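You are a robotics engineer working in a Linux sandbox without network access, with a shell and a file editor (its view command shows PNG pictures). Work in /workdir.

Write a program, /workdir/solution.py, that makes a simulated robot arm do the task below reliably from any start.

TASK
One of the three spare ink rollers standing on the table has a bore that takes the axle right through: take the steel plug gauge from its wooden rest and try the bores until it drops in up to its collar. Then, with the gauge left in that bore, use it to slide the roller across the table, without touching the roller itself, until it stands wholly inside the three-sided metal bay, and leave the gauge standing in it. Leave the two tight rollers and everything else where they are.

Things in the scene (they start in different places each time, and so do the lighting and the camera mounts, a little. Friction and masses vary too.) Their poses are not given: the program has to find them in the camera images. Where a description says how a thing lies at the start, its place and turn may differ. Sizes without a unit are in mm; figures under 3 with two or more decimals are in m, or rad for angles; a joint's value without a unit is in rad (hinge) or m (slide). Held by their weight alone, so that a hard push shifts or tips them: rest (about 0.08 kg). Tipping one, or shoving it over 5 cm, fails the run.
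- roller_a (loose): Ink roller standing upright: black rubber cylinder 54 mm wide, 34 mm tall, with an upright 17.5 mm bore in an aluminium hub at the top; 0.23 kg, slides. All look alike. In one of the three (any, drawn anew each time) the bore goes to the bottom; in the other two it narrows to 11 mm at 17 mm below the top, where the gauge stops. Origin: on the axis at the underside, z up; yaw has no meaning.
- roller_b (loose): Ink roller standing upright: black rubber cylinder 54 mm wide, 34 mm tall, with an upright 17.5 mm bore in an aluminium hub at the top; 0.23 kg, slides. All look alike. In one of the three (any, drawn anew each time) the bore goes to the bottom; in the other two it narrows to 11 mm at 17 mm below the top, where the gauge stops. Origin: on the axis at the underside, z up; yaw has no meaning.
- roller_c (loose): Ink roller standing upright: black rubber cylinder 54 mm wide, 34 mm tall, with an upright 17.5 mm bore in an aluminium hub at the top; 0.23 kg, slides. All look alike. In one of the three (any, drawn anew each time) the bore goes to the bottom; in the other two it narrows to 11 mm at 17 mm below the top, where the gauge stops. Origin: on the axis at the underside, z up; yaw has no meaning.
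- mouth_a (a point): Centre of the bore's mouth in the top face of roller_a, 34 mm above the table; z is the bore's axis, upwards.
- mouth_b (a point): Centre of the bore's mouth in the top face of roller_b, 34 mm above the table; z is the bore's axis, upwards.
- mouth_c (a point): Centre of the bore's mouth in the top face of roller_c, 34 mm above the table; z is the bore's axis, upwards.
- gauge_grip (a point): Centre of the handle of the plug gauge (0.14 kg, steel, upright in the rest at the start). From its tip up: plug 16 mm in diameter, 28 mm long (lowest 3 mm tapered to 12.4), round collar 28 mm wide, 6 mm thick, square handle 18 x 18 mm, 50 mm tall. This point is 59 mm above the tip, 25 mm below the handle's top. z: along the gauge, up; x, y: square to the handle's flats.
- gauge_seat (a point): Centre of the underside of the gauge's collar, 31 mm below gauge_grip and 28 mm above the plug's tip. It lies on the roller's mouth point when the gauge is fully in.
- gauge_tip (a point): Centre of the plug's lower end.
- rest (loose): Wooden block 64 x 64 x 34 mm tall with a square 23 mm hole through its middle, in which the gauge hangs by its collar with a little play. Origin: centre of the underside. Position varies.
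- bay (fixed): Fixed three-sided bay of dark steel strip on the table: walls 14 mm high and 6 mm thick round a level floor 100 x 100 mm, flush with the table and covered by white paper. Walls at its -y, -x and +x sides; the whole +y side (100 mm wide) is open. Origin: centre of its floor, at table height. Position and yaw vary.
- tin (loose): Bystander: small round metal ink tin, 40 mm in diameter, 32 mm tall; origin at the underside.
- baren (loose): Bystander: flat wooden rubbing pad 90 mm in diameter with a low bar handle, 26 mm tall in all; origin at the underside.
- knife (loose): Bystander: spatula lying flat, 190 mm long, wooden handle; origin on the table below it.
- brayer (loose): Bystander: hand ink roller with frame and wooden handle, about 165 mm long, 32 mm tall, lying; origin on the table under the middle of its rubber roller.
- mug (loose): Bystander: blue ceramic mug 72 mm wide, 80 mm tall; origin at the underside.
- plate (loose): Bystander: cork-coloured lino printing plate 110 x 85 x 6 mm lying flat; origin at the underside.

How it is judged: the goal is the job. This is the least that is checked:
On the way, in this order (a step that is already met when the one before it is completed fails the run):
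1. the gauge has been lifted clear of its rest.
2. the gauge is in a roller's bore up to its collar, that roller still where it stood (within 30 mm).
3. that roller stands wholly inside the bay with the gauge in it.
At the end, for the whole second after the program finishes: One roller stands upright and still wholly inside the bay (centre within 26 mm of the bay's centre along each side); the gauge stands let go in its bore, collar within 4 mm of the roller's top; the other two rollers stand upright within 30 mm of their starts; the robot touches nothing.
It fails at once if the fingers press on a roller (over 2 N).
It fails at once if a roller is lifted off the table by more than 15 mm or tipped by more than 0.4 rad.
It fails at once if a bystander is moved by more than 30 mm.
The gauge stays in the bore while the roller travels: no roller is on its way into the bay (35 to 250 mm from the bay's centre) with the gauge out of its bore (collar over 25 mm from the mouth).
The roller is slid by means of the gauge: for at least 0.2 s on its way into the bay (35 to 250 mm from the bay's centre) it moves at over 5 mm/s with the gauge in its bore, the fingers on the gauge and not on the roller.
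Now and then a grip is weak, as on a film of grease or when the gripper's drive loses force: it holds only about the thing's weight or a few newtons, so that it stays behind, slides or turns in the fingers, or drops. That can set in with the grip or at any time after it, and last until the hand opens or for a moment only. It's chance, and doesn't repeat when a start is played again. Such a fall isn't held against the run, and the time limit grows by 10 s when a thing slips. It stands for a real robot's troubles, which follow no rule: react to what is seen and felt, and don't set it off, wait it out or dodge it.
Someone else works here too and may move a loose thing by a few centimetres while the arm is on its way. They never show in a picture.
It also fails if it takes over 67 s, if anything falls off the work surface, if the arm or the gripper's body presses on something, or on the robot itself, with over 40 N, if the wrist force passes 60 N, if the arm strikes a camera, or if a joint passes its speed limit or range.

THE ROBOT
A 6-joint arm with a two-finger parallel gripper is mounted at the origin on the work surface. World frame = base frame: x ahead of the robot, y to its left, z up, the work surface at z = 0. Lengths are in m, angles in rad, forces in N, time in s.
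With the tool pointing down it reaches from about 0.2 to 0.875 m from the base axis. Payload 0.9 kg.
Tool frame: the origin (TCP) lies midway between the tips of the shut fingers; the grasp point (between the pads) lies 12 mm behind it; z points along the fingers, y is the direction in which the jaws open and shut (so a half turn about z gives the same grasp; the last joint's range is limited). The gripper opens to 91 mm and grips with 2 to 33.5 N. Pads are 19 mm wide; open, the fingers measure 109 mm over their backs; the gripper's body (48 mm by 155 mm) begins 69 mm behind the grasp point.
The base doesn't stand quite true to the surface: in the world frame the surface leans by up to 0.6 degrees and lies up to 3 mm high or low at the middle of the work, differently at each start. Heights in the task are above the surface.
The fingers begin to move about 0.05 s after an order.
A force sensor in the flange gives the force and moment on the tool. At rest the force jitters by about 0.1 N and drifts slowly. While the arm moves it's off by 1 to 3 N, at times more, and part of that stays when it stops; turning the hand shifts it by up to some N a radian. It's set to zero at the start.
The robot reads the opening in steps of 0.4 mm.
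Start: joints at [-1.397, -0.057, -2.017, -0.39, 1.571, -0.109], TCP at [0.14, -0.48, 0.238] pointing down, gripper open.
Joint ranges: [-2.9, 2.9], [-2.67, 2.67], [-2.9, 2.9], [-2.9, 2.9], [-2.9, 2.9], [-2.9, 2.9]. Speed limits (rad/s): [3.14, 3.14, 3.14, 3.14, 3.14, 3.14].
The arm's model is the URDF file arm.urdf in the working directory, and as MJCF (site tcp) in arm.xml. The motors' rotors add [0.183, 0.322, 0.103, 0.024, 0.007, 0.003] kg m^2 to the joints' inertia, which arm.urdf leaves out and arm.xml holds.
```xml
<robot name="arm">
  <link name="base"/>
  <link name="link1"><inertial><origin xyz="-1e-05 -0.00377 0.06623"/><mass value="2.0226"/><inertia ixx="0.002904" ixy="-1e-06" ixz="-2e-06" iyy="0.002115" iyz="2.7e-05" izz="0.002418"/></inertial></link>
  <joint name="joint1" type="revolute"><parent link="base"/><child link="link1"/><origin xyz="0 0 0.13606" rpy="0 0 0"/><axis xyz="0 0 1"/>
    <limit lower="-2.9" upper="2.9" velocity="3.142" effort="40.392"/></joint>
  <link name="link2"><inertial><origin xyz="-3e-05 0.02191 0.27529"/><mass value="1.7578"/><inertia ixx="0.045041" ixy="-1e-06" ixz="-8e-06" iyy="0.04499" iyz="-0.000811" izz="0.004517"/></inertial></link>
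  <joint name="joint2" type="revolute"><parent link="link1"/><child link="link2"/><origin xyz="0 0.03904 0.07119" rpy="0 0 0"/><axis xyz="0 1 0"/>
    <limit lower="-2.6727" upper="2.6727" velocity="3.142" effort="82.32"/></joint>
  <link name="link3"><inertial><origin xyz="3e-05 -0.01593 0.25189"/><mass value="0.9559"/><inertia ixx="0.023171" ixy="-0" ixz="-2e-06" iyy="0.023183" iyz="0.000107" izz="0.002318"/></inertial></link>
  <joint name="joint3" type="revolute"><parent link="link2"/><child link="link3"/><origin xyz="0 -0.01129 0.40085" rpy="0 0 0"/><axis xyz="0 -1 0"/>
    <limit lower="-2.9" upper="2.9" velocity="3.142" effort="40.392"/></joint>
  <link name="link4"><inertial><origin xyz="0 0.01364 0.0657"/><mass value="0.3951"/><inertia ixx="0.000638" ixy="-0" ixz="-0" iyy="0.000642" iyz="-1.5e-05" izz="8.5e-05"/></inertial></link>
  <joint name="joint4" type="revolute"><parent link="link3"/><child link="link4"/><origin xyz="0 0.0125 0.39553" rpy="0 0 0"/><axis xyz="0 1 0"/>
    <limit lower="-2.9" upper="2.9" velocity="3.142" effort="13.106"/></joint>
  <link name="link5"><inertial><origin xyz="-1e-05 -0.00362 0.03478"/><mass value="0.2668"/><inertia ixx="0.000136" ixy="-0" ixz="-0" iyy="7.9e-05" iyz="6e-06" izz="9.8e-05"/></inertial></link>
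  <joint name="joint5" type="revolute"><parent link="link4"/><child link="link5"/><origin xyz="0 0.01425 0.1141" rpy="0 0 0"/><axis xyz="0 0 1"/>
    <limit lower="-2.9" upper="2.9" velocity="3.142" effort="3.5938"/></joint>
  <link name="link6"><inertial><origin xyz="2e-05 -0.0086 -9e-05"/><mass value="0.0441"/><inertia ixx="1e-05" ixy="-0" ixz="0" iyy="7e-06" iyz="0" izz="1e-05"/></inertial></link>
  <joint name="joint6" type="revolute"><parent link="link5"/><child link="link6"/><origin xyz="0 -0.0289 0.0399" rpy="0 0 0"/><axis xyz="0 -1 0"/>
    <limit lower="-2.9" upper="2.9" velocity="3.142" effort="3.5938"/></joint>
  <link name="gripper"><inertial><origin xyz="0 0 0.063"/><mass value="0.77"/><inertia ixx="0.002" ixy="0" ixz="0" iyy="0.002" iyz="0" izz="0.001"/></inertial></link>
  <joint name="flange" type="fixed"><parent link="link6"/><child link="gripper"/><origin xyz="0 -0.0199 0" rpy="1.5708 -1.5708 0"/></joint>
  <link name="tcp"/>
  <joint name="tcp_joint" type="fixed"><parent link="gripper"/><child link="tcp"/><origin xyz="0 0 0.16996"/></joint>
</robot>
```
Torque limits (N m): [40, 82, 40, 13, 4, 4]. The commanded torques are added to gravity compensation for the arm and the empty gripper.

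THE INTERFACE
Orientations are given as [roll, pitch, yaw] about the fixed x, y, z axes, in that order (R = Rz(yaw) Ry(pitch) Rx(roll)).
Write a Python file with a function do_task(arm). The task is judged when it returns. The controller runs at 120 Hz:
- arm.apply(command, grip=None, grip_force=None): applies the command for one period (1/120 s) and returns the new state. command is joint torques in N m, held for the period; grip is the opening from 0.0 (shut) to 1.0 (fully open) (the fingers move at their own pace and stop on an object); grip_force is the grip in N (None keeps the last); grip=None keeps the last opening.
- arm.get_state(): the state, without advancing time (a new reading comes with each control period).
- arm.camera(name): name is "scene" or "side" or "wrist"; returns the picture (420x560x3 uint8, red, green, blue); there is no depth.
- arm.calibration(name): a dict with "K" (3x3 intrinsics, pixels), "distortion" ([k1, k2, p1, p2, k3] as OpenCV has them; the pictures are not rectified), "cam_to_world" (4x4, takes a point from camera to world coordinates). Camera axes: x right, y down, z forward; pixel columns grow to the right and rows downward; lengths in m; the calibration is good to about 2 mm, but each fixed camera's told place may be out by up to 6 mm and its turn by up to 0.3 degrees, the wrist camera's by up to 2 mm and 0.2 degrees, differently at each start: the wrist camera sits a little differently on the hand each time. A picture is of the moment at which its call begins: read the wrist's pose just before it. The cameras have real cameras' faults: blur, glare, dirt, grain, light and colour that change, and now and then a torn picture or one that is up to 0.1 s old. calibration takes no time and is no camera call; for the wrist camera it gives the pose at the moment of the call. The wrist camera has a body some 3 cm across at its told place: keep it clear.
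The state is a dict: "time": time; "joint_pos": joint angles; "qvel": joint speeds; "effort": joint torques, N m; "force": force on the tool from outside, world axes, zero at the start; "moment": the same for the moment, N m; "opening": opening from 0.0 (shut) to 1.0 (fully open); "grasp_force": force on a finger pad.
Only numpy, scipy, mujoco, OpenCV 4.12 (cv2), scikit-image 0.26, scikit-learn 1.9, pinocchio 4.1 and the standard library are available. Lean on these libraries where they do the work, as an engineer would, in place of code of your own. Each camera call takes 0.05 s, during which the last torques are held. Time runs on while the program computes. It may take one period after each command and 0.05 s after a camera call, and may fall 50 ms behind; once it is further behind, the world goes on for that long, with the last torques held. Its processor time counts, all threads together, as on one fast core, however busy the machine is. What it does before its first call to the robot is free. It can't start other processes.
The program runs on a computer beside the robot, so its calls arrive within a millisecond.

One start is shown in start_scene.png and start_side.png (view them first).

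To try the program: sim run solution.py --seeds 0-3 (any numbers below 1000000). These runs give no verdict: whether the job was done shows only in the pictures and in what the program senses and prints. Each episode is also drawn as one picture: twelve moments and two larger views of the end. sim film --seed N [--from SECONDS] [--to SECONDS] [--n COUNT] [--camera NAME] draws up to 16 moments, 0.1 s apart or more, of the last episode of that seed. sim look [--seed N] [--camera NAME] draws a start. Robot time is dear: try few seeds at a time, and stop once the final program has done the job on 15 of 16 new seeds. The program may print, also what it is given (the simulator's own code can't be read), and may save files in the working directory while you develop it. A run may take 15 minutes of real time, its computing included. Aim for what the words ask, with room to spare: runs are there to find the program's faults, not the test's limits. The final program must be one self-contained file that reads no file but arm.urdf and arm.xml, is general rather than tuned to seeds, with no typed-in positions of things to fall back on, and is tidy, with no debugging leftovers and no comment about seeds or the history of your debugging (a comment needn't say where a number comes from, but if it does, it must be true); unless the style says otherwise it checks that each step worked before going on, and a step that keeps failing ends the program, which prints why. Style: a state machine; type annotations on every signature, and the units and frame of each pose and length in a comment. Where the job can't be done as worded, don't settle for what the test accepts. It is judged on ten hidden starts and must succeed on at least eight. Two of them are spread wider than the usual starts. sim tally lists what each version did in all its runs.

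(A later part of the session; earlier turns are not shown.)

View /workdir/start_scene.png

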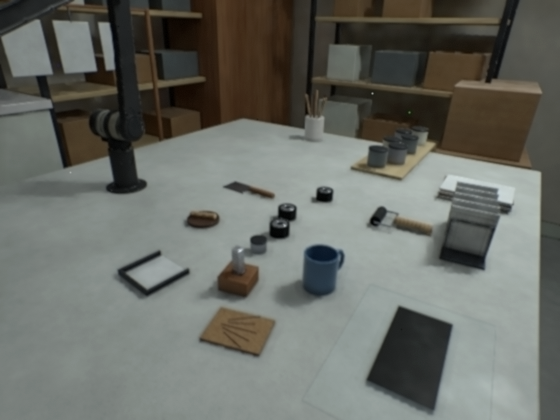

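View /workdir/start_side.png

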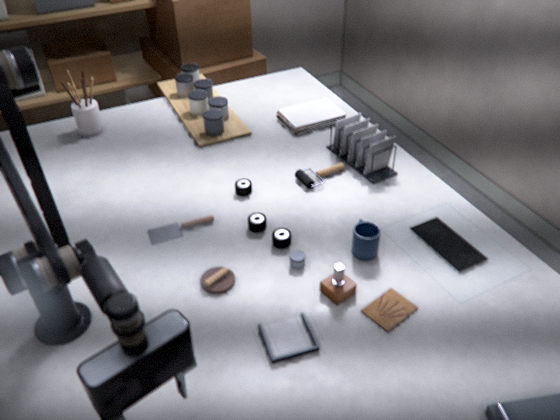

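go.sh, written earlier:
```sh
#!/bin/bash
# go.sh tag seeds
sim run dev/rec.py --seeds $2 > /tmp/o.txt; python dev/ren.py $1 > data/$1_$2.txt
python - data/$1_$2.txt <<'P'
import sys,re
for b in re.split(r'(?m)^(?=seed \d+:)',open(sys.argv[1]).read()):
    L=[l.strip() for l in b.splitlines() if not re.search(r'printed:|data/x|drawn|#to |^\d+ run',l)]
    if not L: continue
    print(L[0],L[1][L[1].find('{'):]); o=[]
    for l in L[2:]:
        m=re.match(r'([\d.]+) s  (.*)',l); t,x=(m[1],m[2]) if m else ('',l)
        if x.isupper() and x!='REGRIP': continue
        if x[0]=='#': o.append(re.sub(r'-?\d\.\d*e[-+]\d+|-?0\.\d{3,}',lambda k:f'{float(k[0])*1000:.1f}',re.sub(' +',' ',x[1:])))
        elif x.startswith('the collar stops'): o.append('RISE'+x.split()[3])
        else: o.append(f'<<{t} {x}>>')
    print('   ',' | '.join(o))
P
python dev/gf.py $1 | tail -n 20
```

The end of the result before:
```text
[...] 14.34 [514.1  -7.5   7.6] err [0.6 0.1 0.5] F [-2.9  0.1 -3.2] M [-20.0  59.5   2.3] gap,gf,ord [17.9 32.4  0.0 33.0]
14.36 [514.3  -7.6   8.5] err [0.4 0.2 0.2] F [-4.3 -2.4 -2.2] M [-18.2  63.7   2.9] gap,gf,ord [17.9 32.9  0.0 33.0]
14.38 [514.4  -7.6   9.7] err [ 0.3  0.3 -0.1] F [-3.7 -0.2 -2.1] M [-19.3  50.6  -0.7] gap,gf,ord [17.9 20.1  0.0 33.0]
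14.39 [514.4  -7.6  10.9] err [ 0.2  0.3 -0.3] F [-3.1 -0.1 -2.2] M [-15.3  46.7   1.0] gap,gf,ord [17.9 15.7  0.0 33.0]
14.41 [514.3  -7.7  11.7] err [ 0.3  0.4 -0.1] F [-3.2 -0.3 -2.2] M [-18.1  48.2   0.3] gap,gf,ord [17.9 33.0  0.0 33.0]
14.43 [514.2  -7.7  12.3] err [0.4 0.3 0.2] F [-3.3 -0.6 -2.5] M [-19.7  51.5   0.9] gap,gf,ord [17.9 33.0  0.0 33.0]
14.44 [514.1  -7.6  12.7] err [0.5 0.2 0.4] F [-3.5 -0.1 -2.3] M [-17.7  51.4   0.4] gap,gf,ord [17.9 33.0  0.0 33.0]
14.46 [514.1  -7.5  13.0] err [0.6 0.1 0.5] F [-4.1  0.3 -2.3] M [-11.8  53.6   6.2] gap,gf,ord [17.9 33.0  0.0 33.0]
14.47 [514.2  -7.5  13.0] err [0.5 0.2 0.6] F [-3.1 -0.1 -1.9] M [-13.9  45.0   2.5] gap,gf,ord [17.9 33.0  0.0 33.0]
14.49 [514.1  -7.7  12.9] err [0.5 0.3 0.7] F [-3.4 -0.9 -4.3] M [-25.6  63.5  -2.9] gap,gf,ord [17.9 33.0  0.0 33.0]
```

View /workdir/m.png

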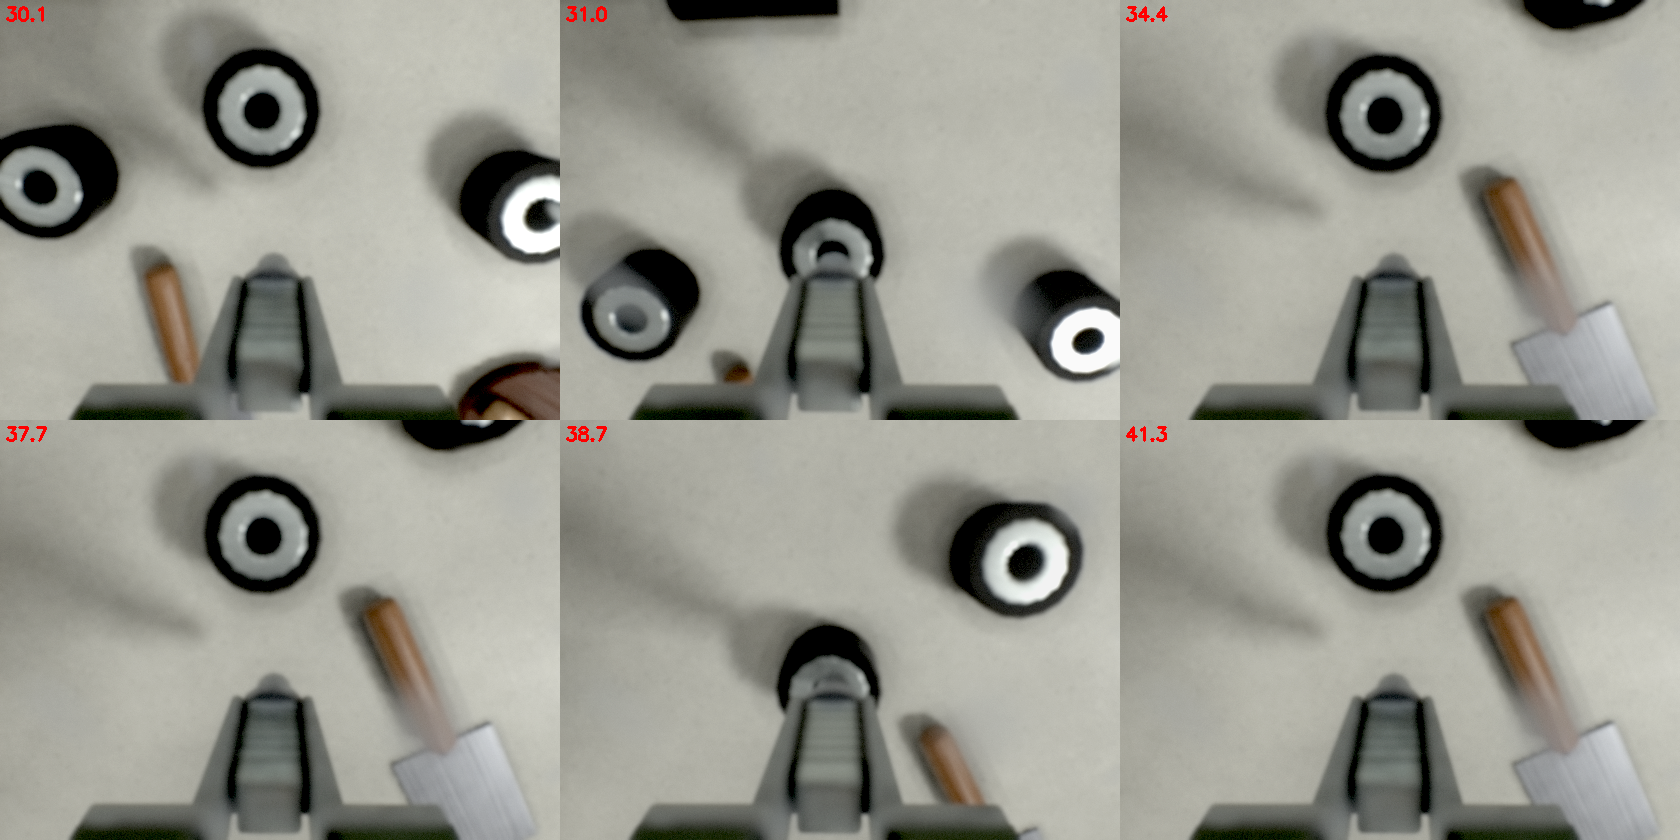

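```bash
cd /workdir && cat solution.py | head -520
```

```bash
cd /workdir && tail -n +521 solution.py
```

```bash
cd /workdir && cat dev/rec.py dev/go.sh dev/t5.py dev/hook.py dev/ed.py dev/wp.py; ls data | head -150
```

```text
"""Find the ink roller with the through bore with a plug gauge, then slide it into the bay.

Units are m, rad, N and s. Positions are in the world frame (x ahead of the robot, y to its left,
z up) unless a comment says otherwise. A "pose" is [x, y, yaw] on the table, in the world frame.
The "tool frame" has its origin at the fingertips (TCP), z along the fingers, y along the jaws.
"""
from __future__ import annotations

from collections import Counter
from enum import Enum, auto
from typing import Any, Callable, NamedTuple

import cv2
import mujoco
import numpy as np
from scipy.ndimage import map_coordinates
from scipy.spatial.transform import Rotation
from skimage.graph import route_through_array

Array = np.ndarray
Score = Callable[[Array], Array]  # rates a batch of poses

# Sizes of the things, m; heights are above the table.
SEAT_HEIGHT = 0.034  # top of a roller, and of the rest
PLUG_LENGTH = 0.028  # tip to the collar's underside
PLUG_RADIUS = 0.008
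TAPER_LENGTH = 0.003
COLLAR_THICKNESS = 0.006
HANDLE_LENGTH = 0.050
HANDLE_WIDTH = 0.018
TIGHT_RISE = 0.011  # how far above the mouth the collar stays in a tight bore
ROLLER_RADIUS = 0.027
MUG_HEIGHT = 0.080
GAUGE_MASS = 0.14  # kg
COLLAR_RADIUS = 0.014
HANG = PLUG_LENGTH + COLLAR_THICKNESS  # TCP to tip, with the fingertips on the collar
GAUGE_LENGTH = HANG + HANDLE_LENGTH
LYING_SLOPE = np.arcsin((COLLAR_RADIUS - HANDLE_WIDTH / 2) / HANDLE_LENGTH)  # rad, tip upwards

# The gripper.
FULL_OPENING = 0.091  # m
APPROACH_OPENING = 0.040  # m; keeps the fingers within the rest's footprint
FIRM_GRIP, LIGHT_GRIP = 33.0, 2.0  # N

# The way of working.
STANDOFF = 0.068  # m, tool x: the TCP this far short of a thing puts the wrist camera over it
LOOK_HEIGHT = 0.135  # m, world z of the empty hand's TCP when it looks at the gauge
TIP_CLEARANCE = 0.012  # m between the carried tip and the rollers' tops
LYING_GRIP = 0.053  # m from the tip to where the fingertips take a lying gauge
LYING_LEAN = 0.68  # rad from the vertical at which the hand takes it
PRESS = 9.0  # N that count as solid contact
HOP = 0.16  # m, longest slide between two looks at the table


class Failure(Exception):
    """A step cannot be done; the message says why."""


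def wrap(angle: float, period: float) -> float:
    """The equivalent of an angle (rad) that is nearest to zero."""
    return (angle + period / 2) % period - period / 2


def heading(yaw: float) -> Array:
    """Horizontal unit vector [x, y] at a yaw (rad, world)."""
    return np.array([np.cos(yaw), np.sin(yaw)])


def pointing_down(yaw: float, lean: float = 0.0) -> Array:
    """Tool-to-world rotation: x at a yaw, fingers down but leaning towards x (both rad, world)."""
    return Rotation.from_euler("xyz", [np.pi, -lean, yaw]).as_matrix()


def grid(*axes: Any) -> Array:
    """All combinations of the values on the axes, one to a row."""
    return np.stack(np.meshgrid(*axes, indexing="ij"), -1).reshape(-1, len(axes))


# ------------------------------------------------------------------------------------ vision


class Shape(NamedTuple):
    """An upright prism, or a level rim when top equals bottom."""

    points: Array  # (n, 2) outline, m, in the thing's own frame
    normals: Array  # (n, 2) outward unit normals, in the thing's own frame
    top: float  # m, world z
    bottom: float  # m, world z


def disc(radius: float, top: float, bottom: float = 0.0, span: float = np.pi) -> Shape:
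    """A cylinder (m), or the part of it within span (rad) of its own x axis."""
    angles = span * (np.arange(24) - 11.5) / 12
    normals = np.c_[np.cos(angles), np.sin(angles)]
    return Shape(radius * normals, normals, top, bottom)


def polygon(corners: Any, top: float, bottom: float, spacing: float) -> Shape:
    """A prism from its anticlockwise corners (m, own frame), sampled every spacing (m)."""
    points, normals = [], []
    corners = np.array(corners, float)
    for a, b in zip(corners, np.roll(corners, -1, 0)):
        length = np.linalg.norm(b - a)
        count = round(length / spacing)
        points += [a + (b - a) * (i + 0.5) / count for i in range(count)]
        normals += [np.array([b[1] - a[1], a[0] - b[0]]) / length] * count
    return Shape(np.array(points), np.array(normals), top, bottom)


def rectangle(length: float, width: float, x: float = 0.0) -> Array:
    """Anticlockwise corners of a rectangle whose centre is at x; m, own frame."""
    return np.array([(-1, -1), (1, -1), (1, 1), (-1, 1)]) * [length / 2, width / 2] + [x, 0.0]


class Kind(NamedTuple):
    """How a sort of thing looks and how much room it takes."""

    cues: tuple[tuple[Shape, str, float], ...]  # outline, the feature that fills it, weight
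    radius: float  # m, of the circle about its origin that no other thing can enter
    yaws: Any = (0.0,)  # rad, world: the turns worth trying
    parts: tuple[Array, ...] = ()  # polygons it covers (m, own frame), if it is not round


BAY_WALLS = np.array([(-56, -56), (56, -56), (56, 50), (50, 50), (50, -50), (-50, -50),
                      (-50, 50), (-56, 50)]) / 1000
REST_BLOCK, PLATE_SHEET = rectangle(0.064, 0.064), rectangle(0.110, 0.085)
KNIFE_HANDLE, KNIFE_BLADE = rectangle(0.100, 0.020), rectangle(0.080, 0.058, 0.100)
BRAYER_DRUM, BRAYER_HANDLE = rectangle(0.026, 0.075), rectangle(0.100, 0.026, 0.100)
# The gauge on its side: origin midway along it, x towards the tip.
LYING_GAUGE = np.array([(-42, -9), (8, -9), (8, -14), (14, -14), (14, -8), (42, -8), (42, 8),
                        (14, 8), (14, 14), (8, 14), (8, 9), (-42, 9)]) / 1000
HUB_RADIUS, BORE_RADIUS = 0.019, 0.00875  # m

BAY = Kind(((polygon(BAY_WALLS, 0.014, 0.0, 0.015), "dark", 1.0),), 0.056,
           np.arange(-6, 7) * 0.16, (BAY_WALLS,))
PLATE = Kind(((polygon(PLATE_SHEET, 0.006, 0.0, 0.012), "wood", 1.0),), 0.05,
             np.arange(16) * np.pi / 16, (PLATE_SHEET,))
BAREN = Kind(((disc(0.045, 0.012), "dark", 1.0),), 0.045)
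MUG = Kind(((disc(0.036, MUG_HEIGHT), "blue", 1.0),), 0.036)
REST = Kind(((polygon(REST_BLOCK, SEAT_HEIGHT, 0.0, 0.01), "wood", 0.7),
             (polygon(REST_BLOCK, SEAT_HEIGHT, 0.0, 0.01), "dark", 0.3)), 0.035,
            np.arange(6) * np.pi / 12, (REST_BLOCK,))
ROLLER = Kind(((disc(ROLLER_RADIUS, SEAT_HEIGHT), "dark", 1.0),
               (disc(0.015, SEAT_HEIGHT, SEAT_HEIGHT), "light", 0.5)), ROLLER_RADIUS)
KNIFE = Kind(((polygon(KNIFE_HANDLE, 0.012, 0.002, 0.012), "wood", 0.7),
              (polygon(KNIFE_BLADE, 0.002, 0.0, 0.015), "clutter", 0.7)), 0.015,
             np.arange(32) * np.pi / 16, (KNIFE_HANDLE, KNIFE_BLADE))
BRAYER = Kind(((polygon(BRAYER_DRUM, 0.028, 0.004, 0.012), "dark", 0.7),
               (polygon(BRAYER_HANDLE, 0.020, 0.004, 0.015), "wood", 0.7)), 0.013,
              np.arange(32) * np.pi / 16, (rectangle(0.07, 0.09, 0.018), BRAYER_HANDLE))
TIN = Kind(((disc(0.020, 0.032), "dark", 1.0),), 0.020)

# The part of the table the arm can work on: cell centres, m, world.
CELL = 0.003
MAP_X, MAP_Y = np.arange(0.20, 0.88, CELL), np.arange(-0.52, 0.56, CELL)
MAP = grid(MAP_X, MAP_Y).reshape(len(MAP_X), len(MAP_Y), 2)


def distance_to_zeros(free: Array) -> Array:
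    """Distance (m) from each map cell to the nearest one that is not free."""
    return cv2.distanceTransform(free.astype(np.uint8), cv2.DIST_L2, 5) * CELL


class View:
    """A calibrated picture, turned into features that do not depend on the lighting."""

    def __init__(self, calibration: dict[str, Any], picture: Array) -> None:
        self.intrinsics = np.asarray(calibration["K"])
        self.k1, self.k2 = calibration["distortion"][:2]
        to_world = np.asarray(calibration["cam_to_world"])
        self.axes, self.eye = to_world[:3, :3], to_world[:3, 3]  # world; eye in m
        picture = cv2.GaussianBlur(picture.astype(np.float32), (0, 0), 0.8)
        self.ratio = picture / (self.bare_table(picture) + 1)
        red, green, blue = cv2.split(self.ratio)
        grey = (red + green + blue) / 3
        warmth = 2 * (red - blue) / (red + blue + 0.3)
        plain = picture.mean(2)
        level = np.sqrt(plain / (np.median(plain[::4, ::4]) + 1))
        light = np.minimum(level, 1.14)  # glare counts for no more than bright metal
        self.features = {
            "dark": np.clip(1 - grey, 0, 1), "wood": np.clip(warmth, 0, 1),
            "blue": np.clip(-warmth, 0, 1), "light": light, "shade": -light,
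            "level": level, "steel": np.sqrt(np.clip(np.minimum(green, blue), 0, 1.3)),
            "clutter": np.maximum(1 - np.minimum(red, blue), grey - 1)}

    @staticmethod
    def bare_table(picture: Array) -> Array:
        """The picture as it would be with nothing on the table."""
        small = cv2.resize(picture, None, fx=0.25, fy=0.25, interpolation=cv2.INTER_AREA)
        grey = small.mean(2)
        closed = cv2.morphologyEx(cv2.medianBlur(grey, 3), cv2.MORPH_CLOSE, np.ones((15, 15)))
        weight = (grey > 0.85 * closed).astype(np.float32) + 1e-3
        smooth = cv2.GaussianBlur(small * weight[..., None], (0, 0), 4)
        smooth /= cv2.GaussianBlur(weight, (0, 0), 4)[..., None]
        return cv2.resize(smooth, picture.shape[1::-1])

    def project(self, xy: Array, z: Array | float) -> Array:
        """Pixels of world points (m); xy has the shape (a, b, 2)."""
        local = (np.dstack([xy, np.broadcast_to(z, xy.shape[:2])]) - self.eye) @ self.axes
        ideal = local[..., :2] / local[..., 2:]
        r2 = ideal[..., :1] ** 2 + ideal[..., 1:] ** 2
        distorted = ideal * (1 + self.k1 * r2 + self.k2 * r2 * r2)
        return distorted * np.diag(self.intrinsics)[:2] + self.intrinsics[:2, 2]

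    def sample(self, feature: str, pixels: Array) -> Array:
        """A feature's values at pixels of the shape (a, b, 2)."""
        return cv2.remap(self.features[feature], pixels.astype(np.float32), None,
                         cv2.INTER_LINEAR, borderMode=cv2.BORDER_REPLICATE)

    def steps(self, shape: Shape, feature: str, poses: Array, gap: float) -> Array:
        """For each pose and outline point: the feature gap pixels inside, less that outside."""
        turn = np.exp(1j * poses[:, 2:])
        at = (shape.points @ [1, 1j]) * turn + (poses[:, :2] @ [1, 1j])[:, None]
        normal = (shape.normals @ [1, 1j]) * turn
        facing = ((self.eye[:2] @ [1, 1j] - at) * normal.conj()).real > 0
        z = np.where(facing, shape.bottom, shape.top)
        ahead = at + 0.001j * normal
        pixels = self.project(np.dstack([at.real, at.imag]), z)
        along = self.project(np.dstack([ahead.real, ahead.imag]), z) - pixels
        out = gap * along[..., ::-1] * [-1, 1] / np.hypot(along[..., :1], along[..., 1:])
        return self.sample(feature, pixels - out) - self.sample(feature, pixels + out)

    def contrast(self, shape: Shape, feature: str, poses: Array, gap: float = 1.5) -> Array:
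        """For each pose, how clearly the feature fills the shape's silhouette; -1 to 1."""
        steps = self.steps(shape, feature, poses, gap)
        return (steps / (abs(steps) + 0.5)).mean(1)

    def edges(self, shape: Shape, poses: Array) -> Array:
        """For each pose, how sharp the silhouette is, whether lighter or darker; 0 to 1."""
        steps = abs(self.steps(shape, "light", poses, 2.0))
        return (steps / (steps + 0.1)).mean(1)

    def match(self, kind: Kind, poses: Array, gap: float = 1.5) -> Array:
        """How well a kind of thing fits the picture at each pose."""
        return sum(w * self.contrast(shape, feature, poses, gap) for shape, feature, w in kind.cues)


def search(score: Score, centre: Array, reach: float, step: float,
           turns: Any = (0.0,)) -> tuple[Array, float]:
    """The best pose and its score within reach (m) of a pose, also trying turns (rad) from it."""
    offsets = np.linspace(-reach, reach, 2 * round(reach / step) + 1)
    turn_step = turns[1] - turns[0] if len(turns) > 1 else 0.0
    for _ in range(4):
        poses = centre + grid(offsets, offsets, turns)
        scores = score(poses)
        centre = poses[scores.argmax()]
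        step, turn_step = step / 2.5, turn_step / 2.5
        offsets, turns = np.arange(-2, 3) * step, np.unique(np.arange(-2, 3) * turn_step)
    return centre, float(scores.max())


def fit_standing_gauge(view: View, near: Array, table_z: float) -> tuple[Array, float]:
    """The pose, close to another, of the gauge on its tip at a height (m, world), from above."""
    top = table_z + GAUGE_LENGTH
    handle = polygon(rectangle(HANDLE_WIDTH, HANDLE_WIDTH), top, top, 0.003)
    return search(lambda poses: view.edges(handle, poses), near, 0.012, 0.001,
                  np.arange(-8, 8) * 0.1)


def fit_lying_gauge(view: View, near: Array, table_z: float) -> tuple[Array, float]:
    """The pose of the lying gauge, close to another or to its reverse, from above."""
    z = table_z + COLLAR_RADIUS
    outline = polygon(LYING_GAUGE, z, z, 0.004)
    handle = grid([-0.004, 0.004], np.arange(-0.040, 0.004, 0.002)) @ [1j, 1]

    def score(poses: Array) -> Array:
        """A sharp outline, and knurls across the handle."""
        at = handle * np.exp(1j * poses[:, 2:]) + (poses[:, :2] @ [1, 1j])[:, None]
        level = view.sample("level", view.project(np.dstack([at.real, at.imag]), z + 0.006))
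        ripple = abs(np.diff(level.reshape(len(poses), 2, -1), 2))
        return view.edges(outline, poses) + 0.5 * (ripple / (ripple + 0.1)).mean((1, 2))

    fits = [search(score, near + [0.0, 0.0, flip], 0.012, 0.0015, np.arange(-3, 4) * 0.07)
            for flip in (0.0, np.pi)]
    print("#lying", [(p.round(3), round(v, 2)) for p, v in fits])
    return max(fits, key=lambda fit: fit[1])


class Thing:
    """Something on the table, as the two fixed cameras see it."""

    def __init__(self, kind: Kind, views: list[View], guesses: Array) -> None:
        """Fit a kind near one guessed pose for each view."""
        turns = (-0.16, -0.08, 0.0, 0.08, 0.16) if len(kind.yaws) > 1 else (0.0,)
        fits = [search(lambda poses: view.match(kind, poses), guess, 0.009, 0.003, turns)
                for view, guess in zip(views, guesses)]
        self.kind = kind
        self.score = float(np.mean([score for _, score in fits]))
        self.place(np.array([pose for pose, _ in fits]))

    @staticmethod
    def near(kind: Kind, views: list[View], seen: Array, reach: float,
             allowed: Callable[[Array], Array] | None = None) -> Thing:
        """The best fit within reach (m) of each camera's pose, among allowed places (m, world)."""
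        steps = np.arange(-reach, reach + 0.001, 0.006)
        moves = grid(steps, steps, [0.0])
        scores = sum(view.match(kind, pose + moves, 2.5) for view, pose in zip(views, seen))
        if allowed is not None:
            scores[~allowed((seen.mean(0) + moves)[:, :2])] = -np.inf
        return Thing(kind, views, seen + moves[scores.argmax()])

    def place(self, seen: Array) -> None:
        """Set the pose at which each camera sees the thing."""
        self.seen = seen
        self.pose = x, y, yaw = seen.mean(0)  # carries the cameras' mounting errors
        if self.kind.parts:
            free = np.ones(MAP.shape[:2], np.uint8)
            for part in self.kind.parts:
                corners = part @ [heading(yaw), heading(yaw + np.pi / 2)] + [x, y]
                cv2.fillPoly(free, [np.rint((corners - MAP[0, 0]) / CELL)[:, ::-1].astype(int)], 0)
            self.distance = distance_to_zeros(free)  # m, from each map cell
        else:
            self.distance = np.hypot(MAP_X[:, None] - x, MAP_Y - y) - self.kind.radius


class Table:
    """What stands where, from the fixed cameras."""

    def __init__(self, views: list[View]) -> None:
        self.views = views
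        self.things: list[Thing] = []
        self.split = np.zeros((2, 3))  # each camera's pose error against the mean of the two
        self.corrections: list[Array] = []  # m, world: true place minus the cameras' place
        self.bay = self.find(BAY, 0.25)
        self.find(PLATE, 0.15)
        self.find(BAREN, 0.25)
        self.mug = self.find(MUG, 0.10)
        self.rest = self.find(REST, 0.15)
        self.rollers = [self.find(ROLLER, 0.28) for _ in range(3)]
        self.find(BRAYER, 0.25)
        self.find(KNIFE, 0.15)
        self.find(TIN, 0.33)
        self.fixtures = self.unnamed_clutter()

    def footprint(self, feature: str, cells: Array, z: float) -> Array:
        """How much of a feature both cameras see at cells (m, world) at a height z (m)."""
        return np.min([view.sample(feature, view.project(cells + shift[:2], z))
                       for view, shift in zip(self.views, self.split)], 0)

    def vacant(self, xy: Array, radius: float, but: Thing | None = None) -> Array:
        """Which places (n, 2; m, world) have about a radius (m) of room among the known things."""
        indices = ((xy - MAP[0, 0]) / CELL).T
        free = np.ones(len(xy), bool)
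        for thing in self.things:
            if thing is not but:
                free &= map_coordinates(thing.distance, indices, order=1) > 0.7 * radius
        return free

    def find(self, kind: Kind, least: float) -> Thing | None:
        """Add the best new instance of a kind, if it scores at least the given value."""
        shape, feature, _ = kind.cues[0]
        cells = MAP[::2, ::2]
        present = self.footprint(feature, cells, shape.top / 2)
        if kind is BAY:  # hollow: look for bare floor with something dark around it
            around = cv2.dilate(present, np.ones((21, 21)))
            places = cells[::2, ::2][((present < 0.2) & (around > 0.25))[::2, ::2]]
        else:
            places = cells[present > (0.2 if feature == "dark" else 0.1)]
        places = places[self.vacant(places, kind.radius)]
        if len(places) == 0:
            return None
        poses = np.array([np.c_[places, np.full(len(places), yaw)] for yaw in kind.yaws])
        scores = np.concatenate([
            sum(view.match(kind, batch + shift, 2.5) for view, shift in zip(self.views, self.split))
            for batch in poses])
        poses, fits = poses.reshape(-1, 3), []
        for _ in range(3):
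            best = poses[scores.argmax()]
            scores[np.linalg.norm(poses[:, :2] - best[:2], axis=1) < 0.03] = -np.inf
            fits.append(Thing(kind, self.views, best + self.split))
        fits = [fit for fit in fits
                if fit.score > least and self.vacant(fit.pose[None, :2], kind.radius)[0]]
        if not fits:
            return None
        thing = max(fits, key=lambda fit: fit.score)
        self.things.append(thing)
        self.split = np.median([t.seen - t.pose for t in self.things], 0) * [1, 1, 0]
        return thing

    def unnamed_clutter(self) -> Array:
        """Map cells taken by what the outline models leave out, such as handles."""
        taken = self.footprint("clutter", MAP, 0.005) > 0.27
        for thing in self.things:
            if thing.kind is not MUG and thing.kind is not BRAYER:
                taken &= thing.distance > 0.025  # its outline is known; the rest is shadow
        _, labels, stats, _ = cv2.connectedComponentsWithStats(taken.astype(np.uint8))
        return taken & (stats[labels, cv2.CC_STAT_AREA] * CELL ** 2 > 0.018 ** 2)

    def follow(self, views: list[View], but: Thing | None = None) -> None:
        """Catch up with any thing that has clearly left its place for another nearby."""
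        for thing in self.things:
            if thing is but or thing is self.bay:
                continue
            stay = max(view.match(thing.kind, pose[None])[0] for view, pose in zip(views, thing.seen))
            if stay > 0.6 * thing.score:
                continue
            moved = Thing.near(thing.kind, views, thing.seen, 0.06,
                               lambda xy: self.vacant(xy, thing.kind.radius, thing))
            if moved.score > 0.75 * thing.score:
                print("#moved", thing.kind.radius, (moved.pose - thing.pose).round(3), stay, moved.score, thing.score)
                thing.place(moved.seen)

    def confirm(self, thing: Thing, xy: Array) -> bool:
        """Take note of a thing's true place (m, world); tells whether it has been moved far.

        A small gap to the expected place is put down to the fixed cameras' mounting errors.
        """
        gap = np.linalg.norm(xy - self.locate(thing)[:2])
        if gap < (0.010 if self.corrections else 0.018):
            self.corrections.append(xy - thing.pose[:2])
        else:
            self.relocate(thing, xy)
        return bool(gap > 0.018)

    def relocate(self, thing: Thing, xy: Array) -> None:
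        """Put a thing at its new true place (m, world)."""
        thing.place(thing.seen + np.r_[xy - self.locate(thing)[:2], 0.0])

    def obstruct(self, roller_xy: Array, towards: Array) -> None:
        """Mark what stopped a roller on its way towards a place (both m, world)."""
        way = (towards - roller_xy) / (np.linalg.norm(towards - roller_xy) + 1e-6)
        spot = roller_xy + (ROLLER_RADIUS + CELL) * way - self.bias
        self.fixtures |= np.linalg.norm(MAP - spot, axis=2) < 2 * CELL

    @property
    def bias(self) -> Array:
        """What to add to the fixed cameras' places (m, world)."""
        return np.mean(self.corrections, 0) if self.corrections else np.zeros(2)

    def locate(self, thing: Thing) -> Array:
        """The best estimate of a thing's pose."""
        return thing.pose + np.r_[self.bias, 0.0]

    def cell(self, xy: Array) -> Array:
        """Fractional map indices of places (m, world)."""
        return (xy - self.bias - MAP[0, 0]) / CELL

    def distances(self, thing: Thing, xy: Array) -> Array:
        """Distances (m) from places (n, 2; m, world) to a thing."""
        return map_coordinates(thing.distance, self.cell(xy).T, order=1, mode="nearest")

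    def clearance(self, but: Thing | None = None) -> Array:
        """Distance (m) from each map cell to the nearest obstacle other than one thing."""
        others = [thing.distance for thing in self.things if thing is not but]
        return np.min([distance_to_zeros(~self.fixtures), *others], 0)

    def find_loose_gauge(self, views: list[View], near: Array) -> tuple[Array, bool, float]:
        """Seek a bar that has appeared near a place (m, world) since the survey.

        Returns the pose of its middle, whether it stands upright, and its score.
        """
        for view, before in zip(views, self.views):
            change = cv2.GaussianBlur(abs(view.ratio - before.ratio).mean(2), (0, 0), 1.0)
            view.features["change"] = change / (change + 0.15)
        along = np.linspace(-0.45, 0.45, 9) * GAUGE_LENGTH

        def score(poses: Array, upright: bool) -> Array:
            axis = heading(poses[:, 2]).T[:, None]
            xy = poses[:, None, :2] + (not upright) * along[:, None] * axis
            z = GAUGE_LENGTH / 2 + along if upright else HANDLE_WIDTH * 0.6
            scores = []
            for view, shift in zip(views, self.split):
                pixels = view.project(xy + shift[:2], z)
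                span = (pixels[:, -1] - pixels[:, 0])[:, None]
                aside = 9 * span[..., ::-1] * [-1, 1] / np.hypot(span[..., :1], span[..., 1:])
                flanks = view.sample("change", pixels + aside) + view.sample("change", pixels - aside)
                scores.append((view.sample("change", pixels) - flanks / 2).mean(1))
            return np.min(scores, 0) / 2 + np.mean(scores, 0) / 2

        cells = MAP[::2, ::2].reshape(-1, 2)
        cells = cells[np.linalg.norm(cells + self.bias - near, axis=1) < 0.2]
        cells = cells[self.vacant(cells, 0.002)]
        found = []
        for upright, yaws in ((True, [0.0]), (False, np.arange(12) * np.pi / 12)):
            poses = np.concatenate([np.c_[cells, np.full(len(cells), yaw)] for yaw in yaws])
            start = poses[np.concatenate([score(batch, upright)
                                          for batch in np.split(poses, len(yaws))]).argmax()]
            pose, value = search(lambda poses: score(poses, upright), start, 0.006, 0.003,
                                 (-0.13, 0.0, 0.13))
            found.append((pose + np.r_[self.bias, 0.0], upright, value))
        print("#loose", [(p.round(3), u, round(v, 2)) for p, u, v in found])
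        return max(found, key=lambda fit: fit[2])

    def open_spot(self, near: Array) -> Array:
        """A roomy place, well away from the mug, close to another place (both m, world)."""
        cost = np.linalg.norm(MAP + self.bias - near, axis=2)
        cost += 10 * np.maximum(0.05 - self.clearance(), 0)
        cost += 10 * np.maximum(abs(np.linalg.norm(MAP, axis=2) - 0.52) - 0.08, 0)
        if self.mug is not None:
            cost += 10 * np.maximum(0.19 - self.mug.distance, 0)
        return MAP[np.unravel_index(cost.argmin(), cost.shape)] + self.bias

    def open_side(self, roller: Thing) -> float:
        """A tool yaw (rad, world) for looking at a roller with bare table under the gauge."""
        yaws = np.arange(-4, 5) * 0.3
        spots = self.locate(roller)[:2] - np.multiply.outer([STANDOFF, STANDOFF + 0.02], heading(yaws).T)
        room = map_coordinates(self.clearance(roller), self.cell(spots).T, order=1).min(1)
        return float(yaws[np.argmax(np.minimum(room, 0.03) - 0.005 * abs(yaws))])

    def passes_mug(self, start: Array, end: Array) -> bool:
        """Whether a gauge carried from start to end (m, world) could catch the mug's handle."""
        if self.mug is None:
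            return True
        return bool(self.distances(self.mug, np.linspace(start, end, 30)).min() < 0.052)

    def next_stop(self, roller: Thing, start: Array) -> Array:
        """End (m, world) of the next straight slide from start (m, world) towards the bay."""
        goal = self.locate(self.bay)[:2]
        room = self.clearance(roller) - ROLLER_RADIUS
        cost = 1 + 12 * np.exp(-np.maximum(room, -0.03) / 0.008)
        reach = np.linalg.norm(MAP, axis=2)
        cost[(reach < 0.25) | (reach > 0.84)] += 100
        ends = [tuple(np.rint(self.cell(xy)).astype(int)) for xy in (start, goal)]
        cells = np.array(route_through_array(cost, *ends)[0])
        route = MAP[cells[:, 0], cells[:, 1]] + self.bias
        route[-1] = goal
        needed = np.minimum.accumulate(np.minimum(room[cells[:, 0], cells[:, 1]], 0.02)) - 0.002
        for i in range(len(route) - 1, 0, -1):
            if np.linalg.norm(route[i] - start) < HOP:
                line = self.cell(np.linspace(start, route[i], 40)).T
```

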